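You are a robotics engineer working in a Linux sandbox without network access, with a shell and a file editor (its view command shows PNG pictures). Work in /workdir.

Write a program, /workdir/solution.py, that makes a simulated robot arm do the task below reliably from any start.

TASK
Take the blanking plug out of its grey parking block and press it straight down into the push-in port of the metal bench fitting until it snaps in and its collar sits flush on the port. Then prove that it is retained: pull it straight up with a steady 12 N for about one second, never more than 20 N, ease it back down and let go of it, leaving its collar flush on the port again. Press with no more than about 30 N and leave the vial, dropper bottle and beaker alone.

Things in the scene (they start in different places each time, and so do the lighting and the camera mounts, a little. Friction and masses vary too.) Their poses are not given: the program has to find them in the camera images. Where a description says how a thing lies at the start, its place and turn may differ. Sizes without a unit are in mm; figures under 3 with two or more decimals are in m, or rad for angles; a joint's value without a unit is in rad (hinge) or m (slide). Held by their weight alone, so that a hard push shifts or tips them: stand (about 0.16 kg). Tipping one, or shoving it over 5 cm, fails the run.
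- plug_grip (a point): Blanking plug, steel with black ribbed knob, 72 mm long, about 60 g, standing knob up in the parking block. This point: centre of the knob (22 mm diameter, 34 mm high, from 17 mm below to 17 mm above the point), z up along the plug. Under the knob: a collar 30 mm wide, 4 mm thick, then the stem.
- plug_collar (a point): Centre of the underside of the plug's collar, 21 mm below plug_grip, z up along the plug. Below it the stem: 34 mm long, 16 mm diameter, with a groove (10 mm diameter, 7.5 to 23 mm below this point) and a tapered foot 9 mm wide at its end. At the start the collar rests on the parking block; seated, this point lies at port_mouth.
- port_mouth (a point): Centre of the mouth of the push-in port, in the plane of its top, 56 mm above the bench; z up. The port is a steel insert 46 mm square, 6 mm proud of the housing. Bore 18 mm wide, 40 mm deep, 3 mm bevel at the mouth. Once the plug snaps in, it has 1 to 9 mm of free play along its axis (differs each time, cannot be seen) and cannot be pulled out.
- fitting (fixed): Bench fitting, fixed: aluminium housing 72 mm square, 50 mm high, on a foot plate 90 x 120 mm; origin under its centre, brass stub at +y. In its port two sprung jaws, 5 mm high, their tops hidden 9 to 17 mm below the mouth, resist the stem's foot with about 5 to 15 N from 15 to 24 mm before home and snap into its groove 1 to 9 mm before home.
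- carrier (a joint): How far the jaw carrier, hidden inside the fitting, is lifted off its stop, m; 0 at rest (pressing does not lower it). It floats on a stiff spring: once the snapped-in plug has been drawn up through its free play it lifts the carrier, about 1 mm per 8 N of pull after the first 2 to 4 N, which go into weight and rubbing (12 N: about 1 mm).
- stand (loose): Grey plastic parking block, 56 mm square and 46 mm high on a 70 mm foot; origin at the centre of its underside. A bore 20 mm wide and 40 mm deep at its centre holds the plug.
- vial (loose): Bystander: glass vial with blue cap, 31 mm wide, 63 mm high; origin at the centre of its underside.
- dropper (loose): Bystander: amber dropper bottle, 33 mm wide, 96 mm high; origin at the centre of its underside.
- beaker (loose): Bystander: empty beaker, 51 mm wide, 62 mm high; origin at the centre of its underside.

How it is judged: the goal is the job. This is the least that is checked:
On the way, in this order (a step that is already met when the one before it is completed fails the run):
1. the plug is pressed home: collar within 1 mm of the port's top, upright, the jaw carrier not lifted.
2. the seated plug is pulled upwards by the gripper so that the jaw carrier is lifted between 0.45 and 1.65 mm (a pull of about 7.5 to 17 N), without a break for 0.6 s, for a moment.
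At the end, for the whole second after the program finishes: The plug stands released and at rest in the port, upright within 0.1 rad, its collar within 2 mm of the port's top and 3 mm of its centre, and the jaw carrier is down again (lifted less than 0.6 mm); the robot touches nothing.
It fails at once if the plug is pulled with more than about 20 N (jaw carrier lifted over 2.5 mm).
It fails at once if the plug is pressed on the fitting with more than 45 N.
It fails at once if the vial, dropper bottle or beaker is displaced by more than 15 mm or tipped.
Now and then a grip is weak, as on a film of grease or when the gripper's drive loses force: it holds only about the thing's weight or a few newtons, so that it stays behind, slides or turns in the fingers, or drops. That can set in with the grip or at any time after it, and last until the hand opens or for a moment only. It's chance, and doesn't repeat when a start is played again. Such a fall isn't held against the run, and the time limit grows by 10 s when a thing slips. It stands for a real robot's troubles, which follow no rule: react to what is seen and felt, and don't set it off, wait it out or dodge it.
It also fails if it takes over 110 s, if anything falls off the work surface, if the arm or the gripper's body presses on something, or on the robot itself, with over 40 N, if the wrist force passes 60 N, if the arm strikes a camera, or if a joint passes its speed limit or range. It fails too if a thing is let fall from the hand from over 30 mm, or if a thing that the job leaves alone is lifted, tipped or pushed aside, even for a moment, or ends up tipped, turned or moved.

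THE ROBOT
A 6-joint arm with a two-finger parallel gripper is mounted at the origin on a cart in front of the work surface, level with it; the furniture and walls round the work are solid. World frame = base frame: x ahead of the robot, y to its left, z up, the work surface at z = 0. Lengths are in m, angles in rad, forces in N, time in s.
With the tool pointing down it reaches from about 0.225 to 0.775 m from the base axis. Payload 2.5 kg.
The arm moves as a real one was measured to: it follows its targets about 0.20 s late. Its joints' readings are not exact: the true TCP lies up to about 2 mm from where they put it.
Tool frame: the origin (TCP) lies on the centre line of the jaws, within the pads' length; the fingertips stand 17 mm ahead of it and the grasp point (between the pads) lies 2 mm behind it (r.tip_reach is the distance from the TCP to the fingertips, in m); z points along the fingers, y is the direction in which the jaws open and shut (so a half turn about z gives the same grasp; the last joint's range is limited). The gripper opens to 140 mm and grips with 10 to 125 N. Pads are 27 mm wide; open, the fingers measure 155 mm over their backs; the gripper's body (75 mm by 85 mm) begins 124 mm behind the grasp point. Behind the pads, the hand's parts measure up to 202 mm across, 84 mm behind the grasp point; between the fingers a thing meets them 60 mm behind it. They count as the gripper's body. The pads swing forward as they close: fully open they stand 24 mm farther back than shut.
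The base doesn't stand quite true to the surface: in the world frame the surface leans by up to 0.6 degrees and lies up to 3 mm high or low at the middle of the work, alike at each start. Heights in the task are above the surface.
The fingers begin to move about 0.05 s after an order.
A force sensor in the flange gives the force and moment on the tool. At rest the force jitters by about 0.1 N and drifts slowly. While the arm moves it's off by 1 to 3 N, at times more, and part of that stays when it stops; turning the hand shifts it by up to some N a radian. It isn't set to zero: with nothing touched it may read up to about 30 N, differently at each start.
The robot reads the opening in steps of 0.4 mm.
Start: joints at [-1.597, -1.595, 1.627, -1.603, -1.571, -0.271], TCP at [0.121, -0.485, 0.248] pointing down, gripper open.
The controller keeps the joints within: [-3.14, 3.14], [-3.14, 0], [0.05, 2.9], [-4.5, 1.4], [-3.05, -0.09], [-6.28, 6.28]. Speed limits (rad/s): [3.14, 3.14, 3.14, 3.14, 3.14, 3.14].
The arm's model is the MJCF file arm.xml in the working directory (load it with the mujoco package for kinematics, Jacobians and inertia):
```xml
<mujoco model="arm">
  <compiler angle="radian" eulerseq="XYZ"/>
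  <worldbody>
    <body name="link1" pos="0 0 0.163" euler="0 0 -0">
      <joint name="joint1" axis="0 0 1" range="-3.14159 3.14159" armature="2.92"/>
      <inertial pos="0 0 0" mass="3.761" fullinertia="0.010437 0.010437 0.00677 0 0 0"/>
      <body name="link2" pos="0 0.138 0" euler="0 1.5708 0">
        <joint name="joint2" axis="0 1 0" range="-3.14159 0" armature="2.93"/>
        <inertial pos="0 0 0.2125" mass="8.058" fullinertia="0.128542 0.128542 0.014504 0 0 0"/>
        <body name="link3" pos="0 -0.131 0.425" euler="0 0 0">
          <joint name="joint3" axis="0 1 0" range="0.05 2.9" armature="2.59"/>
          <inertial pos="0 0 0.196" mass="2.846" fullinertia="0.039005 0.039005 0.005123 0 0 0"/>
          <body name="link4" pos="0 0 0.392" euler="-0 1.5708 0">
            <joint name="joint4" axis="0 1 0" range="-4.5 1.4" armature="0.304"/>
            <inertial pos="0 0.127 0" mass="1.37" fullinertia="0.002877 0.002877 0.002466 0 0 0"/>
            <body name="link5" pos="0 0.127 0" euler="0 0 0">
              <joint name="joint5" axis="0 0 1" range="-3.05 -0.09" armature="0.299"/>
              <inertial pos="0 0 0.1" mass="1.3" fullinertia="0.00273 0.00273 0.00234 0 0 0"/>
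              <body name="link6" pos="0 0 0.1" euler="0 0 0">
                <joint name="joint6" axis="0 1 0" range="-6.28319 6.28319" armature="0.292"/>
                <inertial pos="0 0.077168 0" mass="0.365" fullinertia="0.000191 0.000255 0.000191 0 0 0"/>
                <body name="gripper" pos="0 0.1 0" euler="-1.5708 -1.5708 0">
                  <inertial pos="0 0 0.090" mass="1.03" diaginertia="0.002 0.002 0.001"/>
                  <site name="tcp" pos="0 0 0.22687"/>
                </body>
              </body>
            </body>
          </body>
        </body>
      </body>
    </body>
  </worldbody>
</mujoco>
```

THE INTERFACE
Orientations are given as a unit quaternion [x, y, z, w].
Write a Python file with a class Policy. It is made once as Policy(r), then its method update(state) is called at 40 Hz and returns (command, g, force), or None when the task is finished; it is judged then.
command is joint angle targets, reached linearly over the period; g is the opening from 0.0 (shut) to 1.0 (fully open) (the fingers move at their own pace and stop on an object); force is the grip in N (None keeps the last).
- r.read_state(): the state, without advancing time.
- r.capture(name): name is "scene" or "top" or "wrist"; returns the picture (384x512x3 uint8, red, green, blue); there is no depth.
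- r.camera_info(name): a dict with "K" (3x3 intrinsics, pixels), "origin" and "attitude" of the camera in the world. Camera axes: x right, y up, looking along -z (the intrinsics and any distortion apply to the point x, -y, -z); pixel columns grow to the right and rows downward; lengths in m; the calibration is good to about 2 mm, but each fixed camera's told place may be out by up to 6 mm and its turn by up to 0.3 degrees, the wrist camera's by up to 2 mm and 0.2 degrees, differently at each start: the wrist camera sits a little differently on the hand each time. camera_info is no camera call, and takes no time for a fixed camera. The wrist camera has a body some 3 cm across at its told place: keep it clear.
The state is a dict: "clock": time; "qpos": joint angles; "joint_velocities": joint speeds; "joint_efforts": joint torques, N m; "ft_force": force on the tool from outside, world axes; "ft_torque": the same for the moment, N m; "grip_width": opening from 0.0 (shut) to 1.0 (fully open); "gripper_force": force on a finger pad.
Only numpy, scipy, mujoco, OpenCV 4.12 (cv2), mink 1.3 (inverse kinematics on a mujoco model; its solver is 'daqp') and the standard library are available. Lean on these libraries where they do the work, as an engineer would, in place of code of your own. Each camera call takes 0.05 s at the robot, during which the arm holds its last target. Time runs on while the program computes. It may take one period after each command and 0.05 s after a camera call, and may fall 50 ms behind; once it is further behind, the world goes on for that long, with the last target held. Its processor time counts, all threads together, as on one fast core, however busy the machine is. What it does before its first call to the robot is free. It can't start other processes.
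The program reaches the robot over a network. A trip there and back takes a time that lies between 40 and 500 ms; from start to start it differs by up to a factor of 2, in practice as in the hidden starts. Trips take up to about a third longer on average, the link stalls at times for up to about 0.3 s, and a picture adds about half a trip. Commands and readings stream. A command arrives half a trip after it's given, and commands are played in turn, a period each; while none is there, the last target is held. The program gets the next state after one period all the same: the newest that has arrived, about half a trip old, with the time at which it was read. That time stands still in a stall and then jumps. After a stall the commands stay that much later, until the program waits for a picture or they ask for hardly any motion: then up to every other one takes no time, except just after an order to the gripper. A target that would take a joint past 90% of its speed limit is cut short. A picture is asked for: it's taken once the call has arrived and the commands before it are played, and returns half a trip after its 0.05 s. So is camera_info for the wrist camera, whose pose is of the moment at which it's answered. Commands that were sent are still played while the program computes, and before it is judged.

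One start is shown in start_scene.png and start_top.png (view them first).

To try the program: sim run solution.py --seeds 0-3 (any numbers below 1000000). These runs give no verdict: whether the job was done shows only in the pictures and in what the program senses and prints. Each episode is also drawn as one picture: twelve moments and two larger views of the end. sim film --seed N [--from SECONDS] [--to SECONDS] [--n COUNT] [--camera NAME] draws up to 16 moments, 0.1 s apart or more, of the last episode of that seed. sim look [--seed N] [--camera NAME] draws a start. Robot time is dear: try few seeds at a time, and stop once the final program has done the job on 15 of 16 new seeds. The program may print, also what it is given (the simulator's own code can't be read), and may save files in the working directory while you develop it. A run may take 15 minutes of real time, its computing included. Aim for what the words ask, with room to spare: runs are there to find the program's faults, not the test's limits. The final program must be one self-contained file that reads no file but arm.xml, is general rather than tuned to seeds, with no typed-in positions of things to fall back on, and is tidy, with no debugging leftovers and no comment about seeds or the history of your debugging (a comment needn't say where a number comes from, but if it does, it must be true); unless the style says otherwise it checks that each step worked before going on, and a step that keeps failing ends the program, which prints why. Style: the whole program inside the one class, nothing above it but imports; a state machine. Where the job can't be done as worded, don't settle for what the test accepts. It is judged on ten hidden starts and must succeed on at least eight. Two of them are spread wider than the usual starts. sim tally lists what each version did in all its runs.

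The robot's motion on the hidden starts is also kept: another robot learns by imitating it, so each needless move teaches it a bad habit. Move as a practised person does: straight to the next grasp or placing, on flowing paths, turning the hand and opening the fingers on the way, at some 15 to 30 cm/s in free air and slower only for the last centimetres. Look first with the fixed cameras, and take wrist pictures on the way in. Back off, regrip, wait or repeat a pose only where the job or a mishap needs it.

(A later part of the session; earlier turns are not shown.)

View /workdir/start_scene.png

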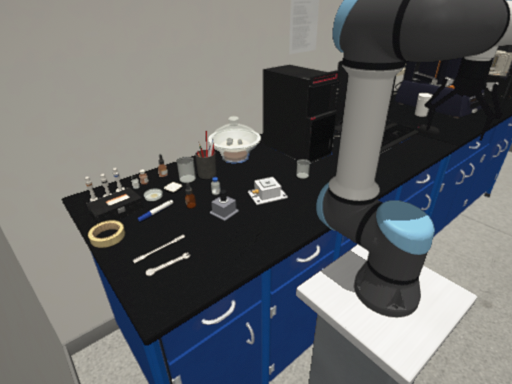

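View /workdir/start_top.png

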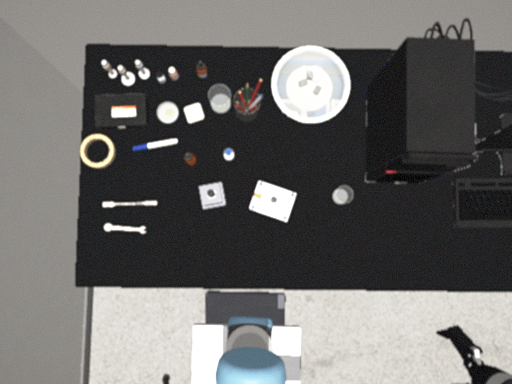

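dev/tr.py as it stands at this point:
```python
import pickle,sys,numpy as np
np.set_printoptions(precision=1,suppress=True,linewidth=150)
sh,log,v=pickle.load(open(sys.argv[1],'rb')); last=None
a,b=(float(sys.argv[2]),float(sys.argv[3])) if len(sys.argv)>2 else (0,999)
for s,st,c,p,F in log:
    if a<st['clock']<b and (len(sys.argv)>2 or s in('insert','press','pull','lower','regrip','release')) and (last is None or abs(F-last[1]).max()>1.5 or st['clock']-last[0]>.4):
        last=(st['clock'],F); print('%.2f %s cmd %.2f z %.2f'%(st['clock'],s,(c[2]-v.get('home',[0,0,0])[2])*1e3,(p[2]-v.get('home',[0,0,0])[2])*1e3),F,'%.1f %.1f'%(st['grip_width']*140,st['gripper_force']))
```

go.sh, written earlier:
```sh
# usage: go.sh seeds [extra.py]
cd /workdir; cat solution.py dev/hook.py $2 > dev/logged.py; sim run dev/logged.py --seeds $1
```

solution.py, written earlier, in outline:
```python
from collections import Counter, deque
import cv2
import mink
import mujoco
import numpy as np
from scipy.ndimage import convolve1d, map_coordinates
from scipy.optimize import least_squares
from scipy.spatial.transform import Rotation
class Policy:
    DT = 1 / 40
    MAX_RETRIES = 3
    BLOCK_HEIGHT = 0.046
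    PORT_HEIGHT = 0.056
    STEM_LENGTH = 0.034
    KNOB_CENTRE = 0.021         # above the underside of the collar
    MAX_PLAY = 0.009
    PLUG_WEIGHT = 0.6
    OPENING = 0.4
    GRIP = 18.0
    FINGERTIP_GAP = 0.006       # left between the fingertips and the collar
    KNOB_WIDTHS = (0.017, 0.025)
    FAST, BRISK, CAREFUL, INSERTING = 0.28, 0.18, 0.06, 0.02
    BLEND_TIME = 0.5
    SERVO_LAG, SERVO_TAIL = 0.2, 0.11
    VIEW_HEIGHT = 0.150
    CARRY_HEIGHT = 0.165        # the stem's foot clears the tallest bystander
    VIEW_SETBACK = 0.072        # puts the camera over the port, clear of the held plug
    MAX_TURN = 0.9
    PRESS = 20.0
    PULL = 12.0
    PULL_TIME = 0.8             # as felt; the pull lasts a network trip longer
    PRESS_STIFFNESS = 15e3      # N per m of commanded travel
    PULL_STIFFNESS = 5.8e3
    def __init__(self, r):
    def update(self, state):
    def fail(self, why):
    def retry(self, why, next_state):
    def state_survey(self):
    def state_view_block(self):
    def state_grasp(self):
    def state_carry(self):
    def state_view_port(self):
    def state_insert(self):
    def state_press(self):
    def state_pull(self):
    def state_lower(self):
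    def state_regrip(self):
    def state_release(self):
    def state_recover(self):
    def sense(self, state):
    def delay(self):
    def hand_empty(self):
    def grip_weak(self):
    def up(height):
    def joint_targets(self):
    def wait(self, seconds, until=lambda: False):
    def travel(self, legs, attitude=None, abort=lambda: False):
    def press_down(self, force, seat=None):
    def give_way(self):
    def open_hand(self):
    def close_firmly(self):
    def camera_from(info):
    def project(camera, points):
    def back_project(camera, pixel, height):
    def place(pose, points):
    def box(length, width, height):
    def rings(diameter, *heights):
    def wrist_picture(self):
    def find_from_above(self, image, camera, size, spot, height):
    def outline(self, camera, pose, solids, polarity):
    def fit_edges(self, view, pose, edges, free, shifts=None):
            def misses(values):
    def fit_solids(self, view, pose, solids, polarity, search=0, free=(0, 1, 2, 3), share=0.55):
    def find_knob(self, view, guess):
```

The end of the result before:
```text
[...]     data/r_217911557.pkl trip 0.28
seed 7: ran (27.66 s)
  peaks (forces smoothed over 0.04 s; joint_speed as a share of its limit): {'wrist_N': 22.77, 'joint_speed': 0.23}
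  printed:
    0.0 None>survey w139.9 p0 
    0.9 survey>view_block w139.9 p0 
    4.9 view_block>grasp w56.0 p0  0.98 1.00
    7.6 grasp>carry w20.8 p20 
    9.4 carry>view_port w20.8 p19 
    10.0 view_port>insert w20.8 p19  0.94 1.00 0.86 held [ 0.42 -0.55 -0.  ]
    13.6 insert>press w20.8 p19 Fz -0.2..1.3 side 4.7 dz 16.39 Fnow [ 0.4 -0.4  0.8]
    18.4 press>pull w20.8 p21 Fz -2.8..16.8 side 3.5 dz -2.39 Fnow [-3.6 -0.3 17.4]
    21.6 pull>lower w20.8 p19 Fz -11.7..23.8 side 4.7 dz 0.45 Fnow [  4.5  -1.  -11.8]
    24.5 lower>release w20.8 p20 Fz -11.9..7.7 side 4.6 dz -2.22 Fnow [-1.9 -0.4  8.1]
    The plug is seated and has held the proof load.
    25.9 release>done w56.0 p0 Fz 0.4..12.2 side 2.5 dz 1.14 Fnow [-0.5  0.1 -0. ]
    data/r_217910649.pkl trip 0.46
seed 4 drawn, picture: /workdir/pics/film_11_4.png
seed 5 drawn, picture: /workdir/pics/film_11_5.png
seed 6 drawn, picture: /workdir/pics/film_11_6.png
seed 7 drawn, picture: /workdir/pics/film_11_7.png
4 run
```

```bash
cd /workdir; python dev/tr.py data/r_217911557.pkl 9 14; python dev/tr.py data/r_217916879.pkl 10 24
```

View /workdir/pics/film_11_6.png

```text
9.01 view_port cmd 82.10 z 82.29 [-5.   9.   0.8] 20.8 19.1
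9.54 insert cmd 82.09 z 82.07 [-0.   0.5  0. ] 20.8 19.1
9.95 insert cmd 74.28 z 82.06 [ 0.1  0.3 -0.1] 20.8 19.1
10.35 insert cmd 43.77 z 78.82 [-1.3  1.5  0.1] 20.8 19.1
10.68 insert cmd 32.05 z 63.39 [ 0.  -0.1  0.6] 20.8 19.1
11.09 insert cmd 23.55 z 37.70 [-0.6  0.9  0.7] 20.8 19.1
11.49 insert cmd 15.55 z 28.03 [-0.4  0.9  1. ] 20.8 19.1
11.89 insert cmd 7.55 z 19.99 [-0.2  0.8  0.4] 20.8 19.1
12.02 insert cmd 5.16 z 17.72 [0.8 0.6 2.3] 20.8 19.3
12.08 insert cmd 4.04 z 16.44 [-0.2  0.8  4.1] 20.8 19.4
12.22 insert cmd 3.03 z 13.73 [-0.3  0.6  6.3] 20.8 19.8
12.22 insert cmd 3.01 z 13.73 [-0.5  0.6  7.9] 20.8 19.8
12.39 press cmd 3.00 z 10.12 [-0.3  0.4  4.6] 20.8 19.2
12.42 press cmd 3.00 z 9.62 [-0.2  0.4  2.2] 20.8 19.2
12.72 press cmd 3.00 z 4.50 [0.9 0.7 0.4] 20.8 19.1
13.17 press cmd 1.76 z 3.08 [1.4 0.5 0.3] 20.8 19.2
13.58 press cmd 1.03 z 2.24 [1.3 0.4 0.3] 20.8 19.2
13.99 press cmd 0.01 z 1.35 [1.2 0.1 0.5] 20.8 19.2
10.03 insert cmd 84.03 z 83.96 [ 0.4 -8.1 -2.2] 20.8 18.9
10.91 insert cmd 84.03 z 83.98 [-0.1  0.1 -0.2] 20.8 18.9
11.32 insert cmd 75.75 z 83.97 [ 0.7  0.4 -0.1] 20.8 18.9
11.73 insert cmd 45.02 z 82.90 [-0.7  0.5  0.5] 20.8 18.9
12.15 insert cmd 30.34 z 68.13 [ 0.6 -0.   1.2] 20.8 18.9
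12.55 insert cmd 22.34 z 38.50 [-0.3 -0.2 -0.2] 20.8 18.9
12.98 insert cmd 13.84 z 27.96 [-0.1  0.1  0.4] 20.8 18.9
13.39 insert cmd 5.88 z 19.81 [ 0.5 -0.2  0.2] 20.8 18.9
13.63 insert cmd 3.10 z 15.22 [ 0.9 -0.4  1.9] 20.8 19.2
13.68 insert cmd 3.02 z 14.23 [ 0.4 -0.4  3.6] 20.8 19.2
13.80 press cmd 3.00 z 12.01 [ 0.4 -0.   6.3] 20.8 19.5
13.85 press cmd 3.00 z 11.05 [ 0.8 -0.1  3.9] 20.8 18.9
13.88 press cmd 3.00 z 10.40 [ 0.8 -0.4  1.6] 20.8 18.9
14.28 press cmd 2.78 z 3.90 [1.  0.  1.1] 20.8 19.0
14.68 press cmd 2.10 z 3.07 [0.6 0.1 0.8] 20.8 18.9
14.93 press cmd 1.61 z 2.91 [ 1.4 -0.1 -0.8] 20.8 18.7
14.98 press cmd 1.51 z 2.75 [ 1.5 -0.3 -2.6] 20.8 18.7
15.14 press cmd 1.22 z 2.53 [ 1.  -0.3 -0.9] 20.8 18.9
15.22 press cmd 1.10 z 2.43 [ 0.5 -0.3  0.7] 20.8 18.9
15.64 press cmd 0.52 z 1.65 [ 0.9 -0.1  0.2] 20.8 18.9
16.05 press cmd -0.26 z 1.08 [ 0.7 -0.3  0.4] 20.8 18.9
16.46 press cmd -0.87 z 0.31 [ 1.2 -0.3  0.2] 20.8 18.9
16.88 press cmd -1.65 z -0.32 [ 1.2 -0.4  0.8] 20.8 18.9
17.28 press cmd -2.39 z -1.07 [ 1.2 -0.2  0.7] 20.8 18.9
17.71 press cmd -3.07 z -1.74 [ 0.5 -0.3  2.4] 20.8 19.1
17.80 press cmd -3.10 z -1.77 [-0.1 -0.3  4.3] 20.8 19.4
17.88 press cmd -3.16 z -1.79 [-1.1 -0.4  6.4] 20.8 19.5
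17.97 press cmd -3.25 z -1.83 [-1.5 -0.4  8.1] 20.8 19.7
18.04 press cmd -3.32 z -1.87 [-1.3 -0.1  9.8] 20.8 19.8
18.12 press cmd -3.37 z -1.89 [-1.6 -0.5 11.4] 20.8 19.9
18.22 press cmd -3.43 z -1.93 [-2.2 -0.2 13. ] 20.8 20.1
18.31 press cmd -3.49 z -1.94 [-2.3  0.  14.7] 20.8 20.2
18.45 press cmd -3.54 z -1.99 [-2.8 -0.  16.5] 20.8 20.3
18.66 pull cmd -3.13 z -2.01 [-3.1  0.  18.2] 20.8 20.5
18.83 pull cmd -2.69 z -2.03 [-3.3 -0.  19.7] 20.8 20.6
19.02 pull cmd -2.12 z -2.05 [-3.5 -0.  21.4] 20.8 20.7
19.23 pull cmd -1.33 z -2.02 [-2.9  0.1 19.6] 20.8 20.6
19.32 pull cmd -1.26 z -1.98 [-2.2  0.  18. ] 20.8 20.3
19.34 pull cmd -1.18 z -1.96 [-1.4 -0.2 16.2] 20.8 20.2
19.38 pull cmd -1.11 z -1.94 [-0.5 -0.3 14.4] 20.8 20.1
19.43 pull cmd -0.97 z -1.92 [ 0.6 -0.2 12.1] 20.8 19.9
19.51 pull cmd -0.75 z -1.88 [ 1.1 -0.3 10. ] 20.8 19.8
19.57 pull cmd -0.54 z -1.86 [ 1.  -0.3  8.3] 20.8 19.6
19.65 pull cmd -0.32 z -1.81 [0.8 0.  6.5] 20.8 19.4
19.73 pull cmd -0.11 z -1.76 [0.9 0.1 4.8] 20.8 19.2
19.78 pull cmd 0.04 z -1.71 [ 1.1 -0.   3.2] 20.8 19.1
19.83 pull cmd 0.18 z -1.68 [ 1.7 -0.1  1.4] 20.8 19.0
20.24 pull cmd 1.25 z -0.64 [ 1.6 -0.3 -0.1] 20.8 18.9
20.65 pull cmd 2.39 z 0.44 [ 2.  -0.4 -0.1] 20.8 18.9
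21.07 pull cmd 3.35 z 1.55 [ 1.5 -0.9  0.3] 20.8 18.9
21.48 pull cmd 4.47 z 2.55 [ 2.3 -0.9 -0.3] 20.8 18.9
21.58 pull cmd 4.47 z 2.77 [ 2.4 -0.3 -2. ] 20.8 18.7
21.71 pull cmd 4.47 z 3.01 [ 2.7 -0.4 -3.8] 20.8 18.6
21.86 pull cmd 4.55 z 3.30 [ 3.6 -0.2 -5.6] 20.8 18.4
21.96 pull cmd 4.60 z 3.49 [ 3.7 -0.2 -7.4] 20.8 18.3
22.10 pull cmd 4.64 z 3.74 [ 4.3 -0.1 -9.2] 20.8 18.3
22.48 pull cmd 4.69 z 3.92 [  4.5   0.2 -10.7] 20.8 18.2
22.88 pull cmd 4.70 z 4.05 [  4.5   0.2 -11.3] 20.8 18.1
23.28 lower cmd 4.12 z 4.03 [  4.1   0.1 -11.2] 20.8 18.1
23.71 lower cmd 3.34 z 3.99 [  3.7  -0.1 -10.5] 20.8 18.2
23.93 lower cmd 2.90 z 3.71 [ 3.2 -0.3 -9. ] 20.8 18.4
```

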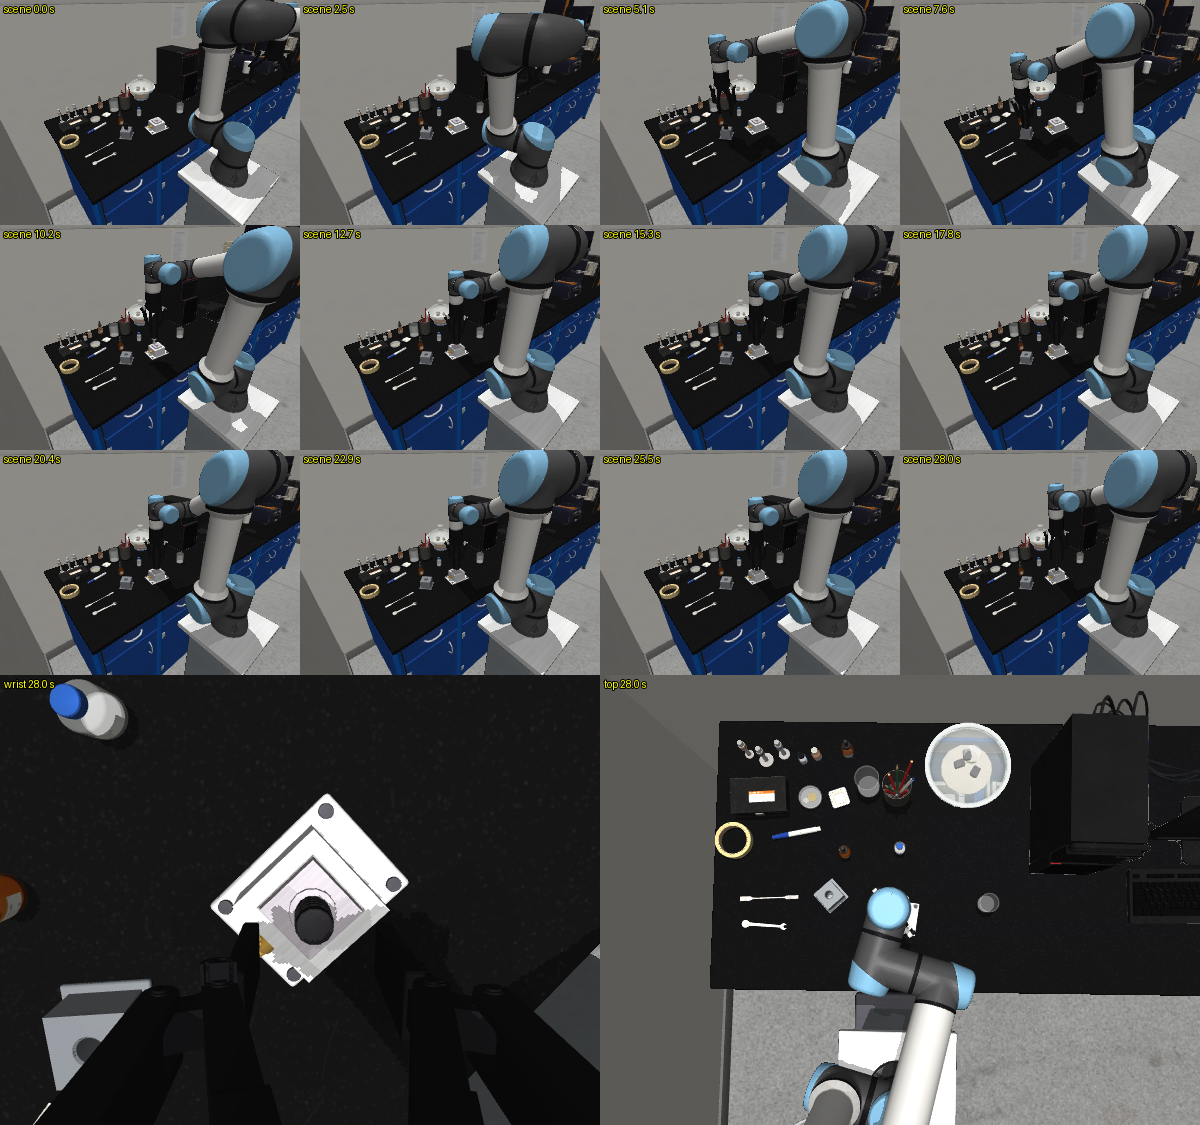

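```bash
cd /workdir; cat > dev/x_drop0.py <<'E'
_Q=Policy
class Policy(_Q):
    def update(s,st):
        out=super().update(st)
        if out is not None and s.state=='carry' and np.linalg.norm(s.target[:2]-s.block[:2])>0.05 and getattr(s,'n',0)<6:
            s.n=getattr(s,'n',0)+1; return out[0],0.2,out[2]
        return out
    def state_view_port(s):
        yield from s.wait(1.0)
        return 'recover'
    def state_recover(s):
        s.opening=1.0
        p=np.r_[(s.block[:2]+s.fitting[:2])/2,0.28]-0.03*s.hand_down[:,0]
        yield from s.travel([(p,.2)]); yield from s.wrist_picture()
        yield from s.travel([(p-[0,0,.12],.2)]); yield from s.wrist_picture(); yield from s.wait(1.0); yield from s.wrist_picture()
        return 'done'
E
bash dev/go.sh 8,9,10 dev/x_drop0.py; python -c "
import pickle,glob,cv2,numpy as np
b=[pickle.load(open(f,'rb'))[0] for f in sorted(glob.glob('data/r_*'))[-3:]]
cv2.imwrite('z.png',np.vstack([np.hstack([y[1] for y in x[-3:]]) for x in b])[...,::-1])"
```

View /workdir/z.png

```text
seed 8: ran (16.07 s)
  peaks (forces smoothed over 0.04 s; joint_speed as a share of its limit): {'wrist_N': 3.31, 'joint_speed': 0.3}
  printed:
    0.0 None>survey w139.9 p0 
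    0.7 survey>view_block w139.9 p0 
    4.6 view_block>grasp w56.0 p0  0.97 0.79
    7.0 grasp>carry w20.8 p20 
    8.7 carry>recover w0.0 p0 
    14.1 recover>done w139.9 p0 
    data/r_218058294.pkl trip 0.32
seed 9: ran (15.99 s, 0.06 s of it while the program computed)
  peaks (forces smoothed over 0.04 s; joint_speed as a share of its limit): {'wrist_N': 2.88, 'joint_speed': 0.24}
  printed:
    0.0 None>survey w139.9 p0 
    0.7 survey>view_block w139.9 p0 
    4.4 view_block>grasp w56.0 p0  0.98 0.95
    6.9 grasp>carry w20.8 p19 
    8.6 carry>recover w0.0 p0 
    14.0 recover>done w139.9 p0 
    data/r_218060459.pkl trip 0.33
seed 10: ran (17.94 s)
  peaks (forces smoothed over 0.04 s; joint_speed as a share of its limit): {'wrist_N': 1.65, 'joint_speed': 0.25}
  printed:
    0.0 None>survey w139.9 p0 
    1.1 survey>view_block w139.9 p0 
    5.2 view_block>grasp w56.0 p0  0.94 0.95
    7.9 grasp>carry w20.8 p20 
    9.7 carry>recover w0.0 p0 
    15.7 recover>done w139.9 p0 
    data/r_218058942.pkl trip 0.50
seed 8 drawn, picture: /workdir/pics/film_14_8.png
seed 9 drawn, picture: /workdir/pics/film_14_9.png
seed 10 drawn, picture: /workdir/pics/film_14_10.png
3 run
```

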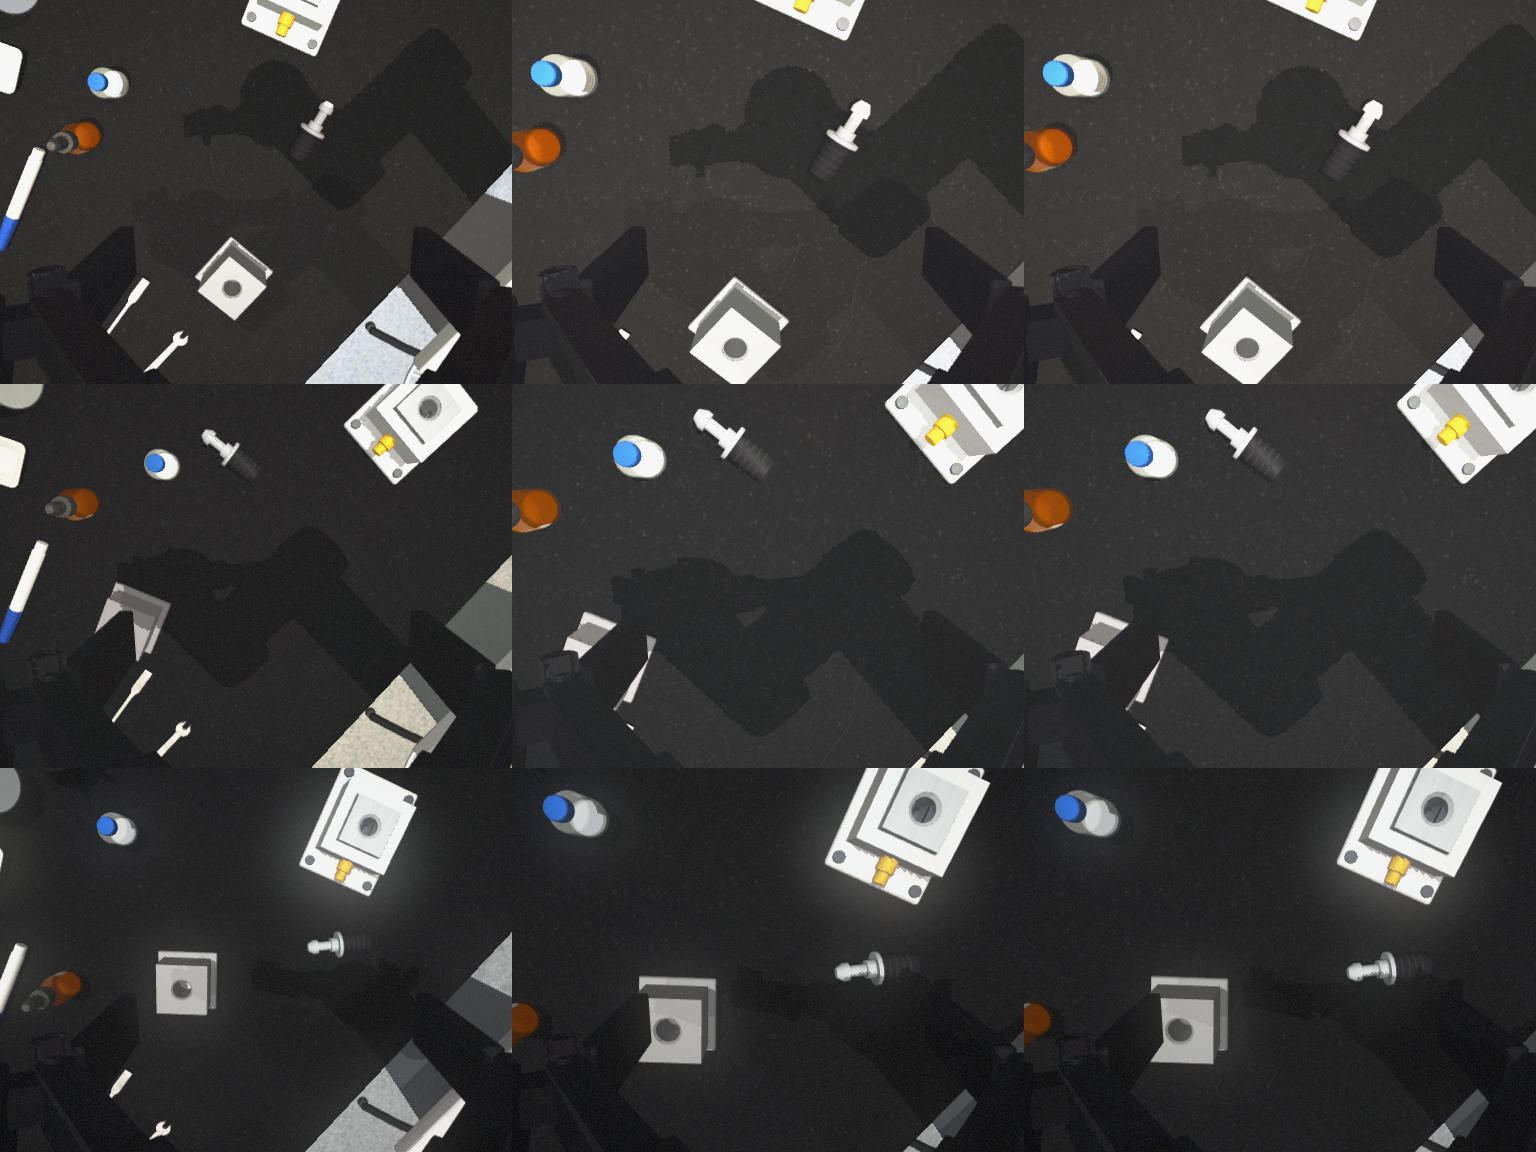

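```bash
cd /workdir; cat > dev/v7.py <<'E'
import sys; sys.path[:0]=['.','dev']
import pickle,glob,cv2,numpy as np,time
from scipy.spatial.transform import Rotation
from solution import Policy
np.set_printoptions(precision=2,suppress=True,linewidth=170)
P=Policy(None)
def solids(b):
    parts=[P.rings(.03,0,.004),P.rings(.016,-.0075,0),P.rings(.01,-.023,-.0075),np.vstack([P.rings(.016,-.023,-.027),P.rings(.009,-.034)])]
    R=Rotation.from_euler('y',-np.pi/2+b); s=[R.apply(p) for p in parts]; z=min(p[:,2].min() for p in s); return [p-[0,0,z] for p in s]
def coarse(view):
    cell=.002; grid=np.stack(np.meshgrid(np.arange(0.25,0.8,cell),np.arange(-0.4,0.4,cell),[.012],indexing="ij"),axis=-1)[:,:,0]
    plan=cv2.remap(view[0],P.project(view[1],grid).astype('f4'),None,cv2.INTER_LINEAR,borderMode=cv2.BORDER_REPLICATE)
    n=21; x,y=np.mgrid[-n:n+1,-n:n+1]*cell; res=[]
    for t in np.arange(36)*np.pi/18:
        u,v=x*np.cos(t)+y*np.sin(t),y*np.cos(t)-x*np.sin(t)
        ins=np.maximum(np.minimum(.003-abs(u+.001),.015-abs(v)),np.minimum(.017-abs(u-.016),.007-abs(v)))
        res.append(cv2.matchTemplate(plan,np.clip(.5+ins/cell/2,0,1).astype('f4'),cv2.TM_CCOEFF_NORMED))
    res=np.array(res); k,i,j=np.unravel_index(res.argmax(),res.shape); m=res.max(0); m[max(0,i-20):i+20,max(0,j-20):j+20]=0
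    return np.r_[grid[i+n,j+n,:2],0,k*np.pi/18],res.max(),m.max()
rows=[]
for f in sorted(glob.glob('data/r_*'))[-3:]:
    sh,log,v=pickle.load(open(f,'rb')); row=[]
    for n,im,st,state in sh[1:]:
        P.sense(st); K,org,ax=v['mount']; cam=(K,P.tcp+P.tcp_attitude@org,P.tcp_attitude@ax)
        view=cv2.GaussianBlur(np.log(cv2.cvtColor(im,7).astype('f4')+10),(0,0),.7),cam
        if state=='view_block':
            D=cv2.resize(im,None,fx=4,fy=4,interpolation=cv2.INTER_CUBIC); pose=v['block']+[0,0,.046,0]; pose[:3]=P.find_knob(view,pose)
            for q in P.project(cam,P.place(pose,P.outline(cam,pose,P.knob_solids,-1)[0])): cv2.circle(D,tuple(np.rint((q+.5)*4-.5).astype(int)),1,(255,0,0),-1)
            row.append(D[600:1000,860:1260]); continue
        t=time.time(); p,a,b=coarse(view); p[2]=v['block'][2]; print(p*[1e3,1e3,1e3,57.3],round(a,2),round(b,2),round(time.time()-t,2))
        for be in(-7,0,14):
            S=solids(np.radians(be)); q,m=P.fit_edges(view,p,lambda p:P.outline(cam,p,S,1),(0,1,3)); print('   ',be,q*[1e3,1e3,1e3,57.3],round(m,2))
            if im is sh[-1][1]:
                D=cv2.resize(im,None,fx=4,fy=4,interpolation=cv2.INTER_CUBIC)
                for w in P.project(cam,P.place(q,P.outline(cam,q,S,1)[0])): cv2.circle(D,tuple(np.rint((w+.5)*4-.5).astype(int)),1,(255,0,0),-1)
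                c=(P.project(cam,q[:3])*4).astype(int); row.append(cv2.getRectSubPix(D,(400,400),(float(c[0]),float(c[1]))))
    rows.append(np.hstack(row))
cv2.imwrite('z.png',np.vstack(rows)[...,::-1])
E
python dev/v7.py
```

View /workdir/z.png

```text
[468.    12.    -0.47 280.02] 0.91 0.76 0.19
    -7 [470.07  10.49  -0.47 278.61] 0.99
    0 [469.92  10.5   -0.47 277.96] 0.82
    14 [469.96   9.36  -0.47 275.92] 0.75
[470.    10.    -0.47 280.02] 0.89 0.69 0.15
    -7 [470.73   9.93  -0.47 278.53] 0.99
    0 [470.68   9.98  -0.47 276.9 ] 0.83
    14 [470.66   8.67  -0.47 274.15] 0.69
[470.    10.    -0.47 280.02] 0.89 0.69 0.18
    -7 [470.73   9.9   -0.47 278.5 ] 0.99
    0 [470.67   9.93  -0.47 276.94] 0.83
    14 [470.63   8.6   -0.47 274.23] 0.69
[592.    12.    -1.49   0.  ] 0.92 0.78 0.15
    -7 [592.9   12.52  -1.49   0.51] 0.99
    0 [593.2   12.63  -1.49  -0.05] 0.85
    14 [595.78  12.5   -1.49   0.17] 0.52
[592.    12.    -1.49   0.  ] 0.88 0.76 0.11
    -7 [593.    11.8   -1.49   0.48] 0.98
    0 [593.57  11.83  -1.49   0.32] 0.69
    14 [595.76  11.74  -1.49   0.39] 0.56
[592.    12.    -1.49   0.  ] 0.88 0.76 0.11
    -7 [592.98  11.81  -1.49   0.5 ] 0.98
    0 [593.55  11.85  -1.49   0.29] 0.69
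    14 [595.62  11.68  -1.49   0.57] 0.56
[414.   -10.    -3.23  50.  ] 0.84 0.8 0.11
    -7 [415.38  -6.86  -3.23  43.6 ] 1.0
    0 [414.89  -7.13  -3.23  44.78] 0.87
    14 [415.1   -7.1   -3.23  48.48] 0.74
[414.   -10.    -3.23  50.  ] 0.83 0.71 0.12
    -7 [415.65  -7.2   -3.23  43.67] 0.99
    0 [414.95  -7.63  -3.23  45.1 ] 0.79
    14 [415.    -7.75  -3.23  49.98] 0.5
[414.   -10.    -3.23  50.  ] 0.83 0.71 0.11
    -7 [415.65  -7.17  -3.23  43.61] 0.99
    0 [415.    -7.56  -3.23  45.21] 0.75
    14 [414.96  -7.87  -3.23  50.17] 0.51
```

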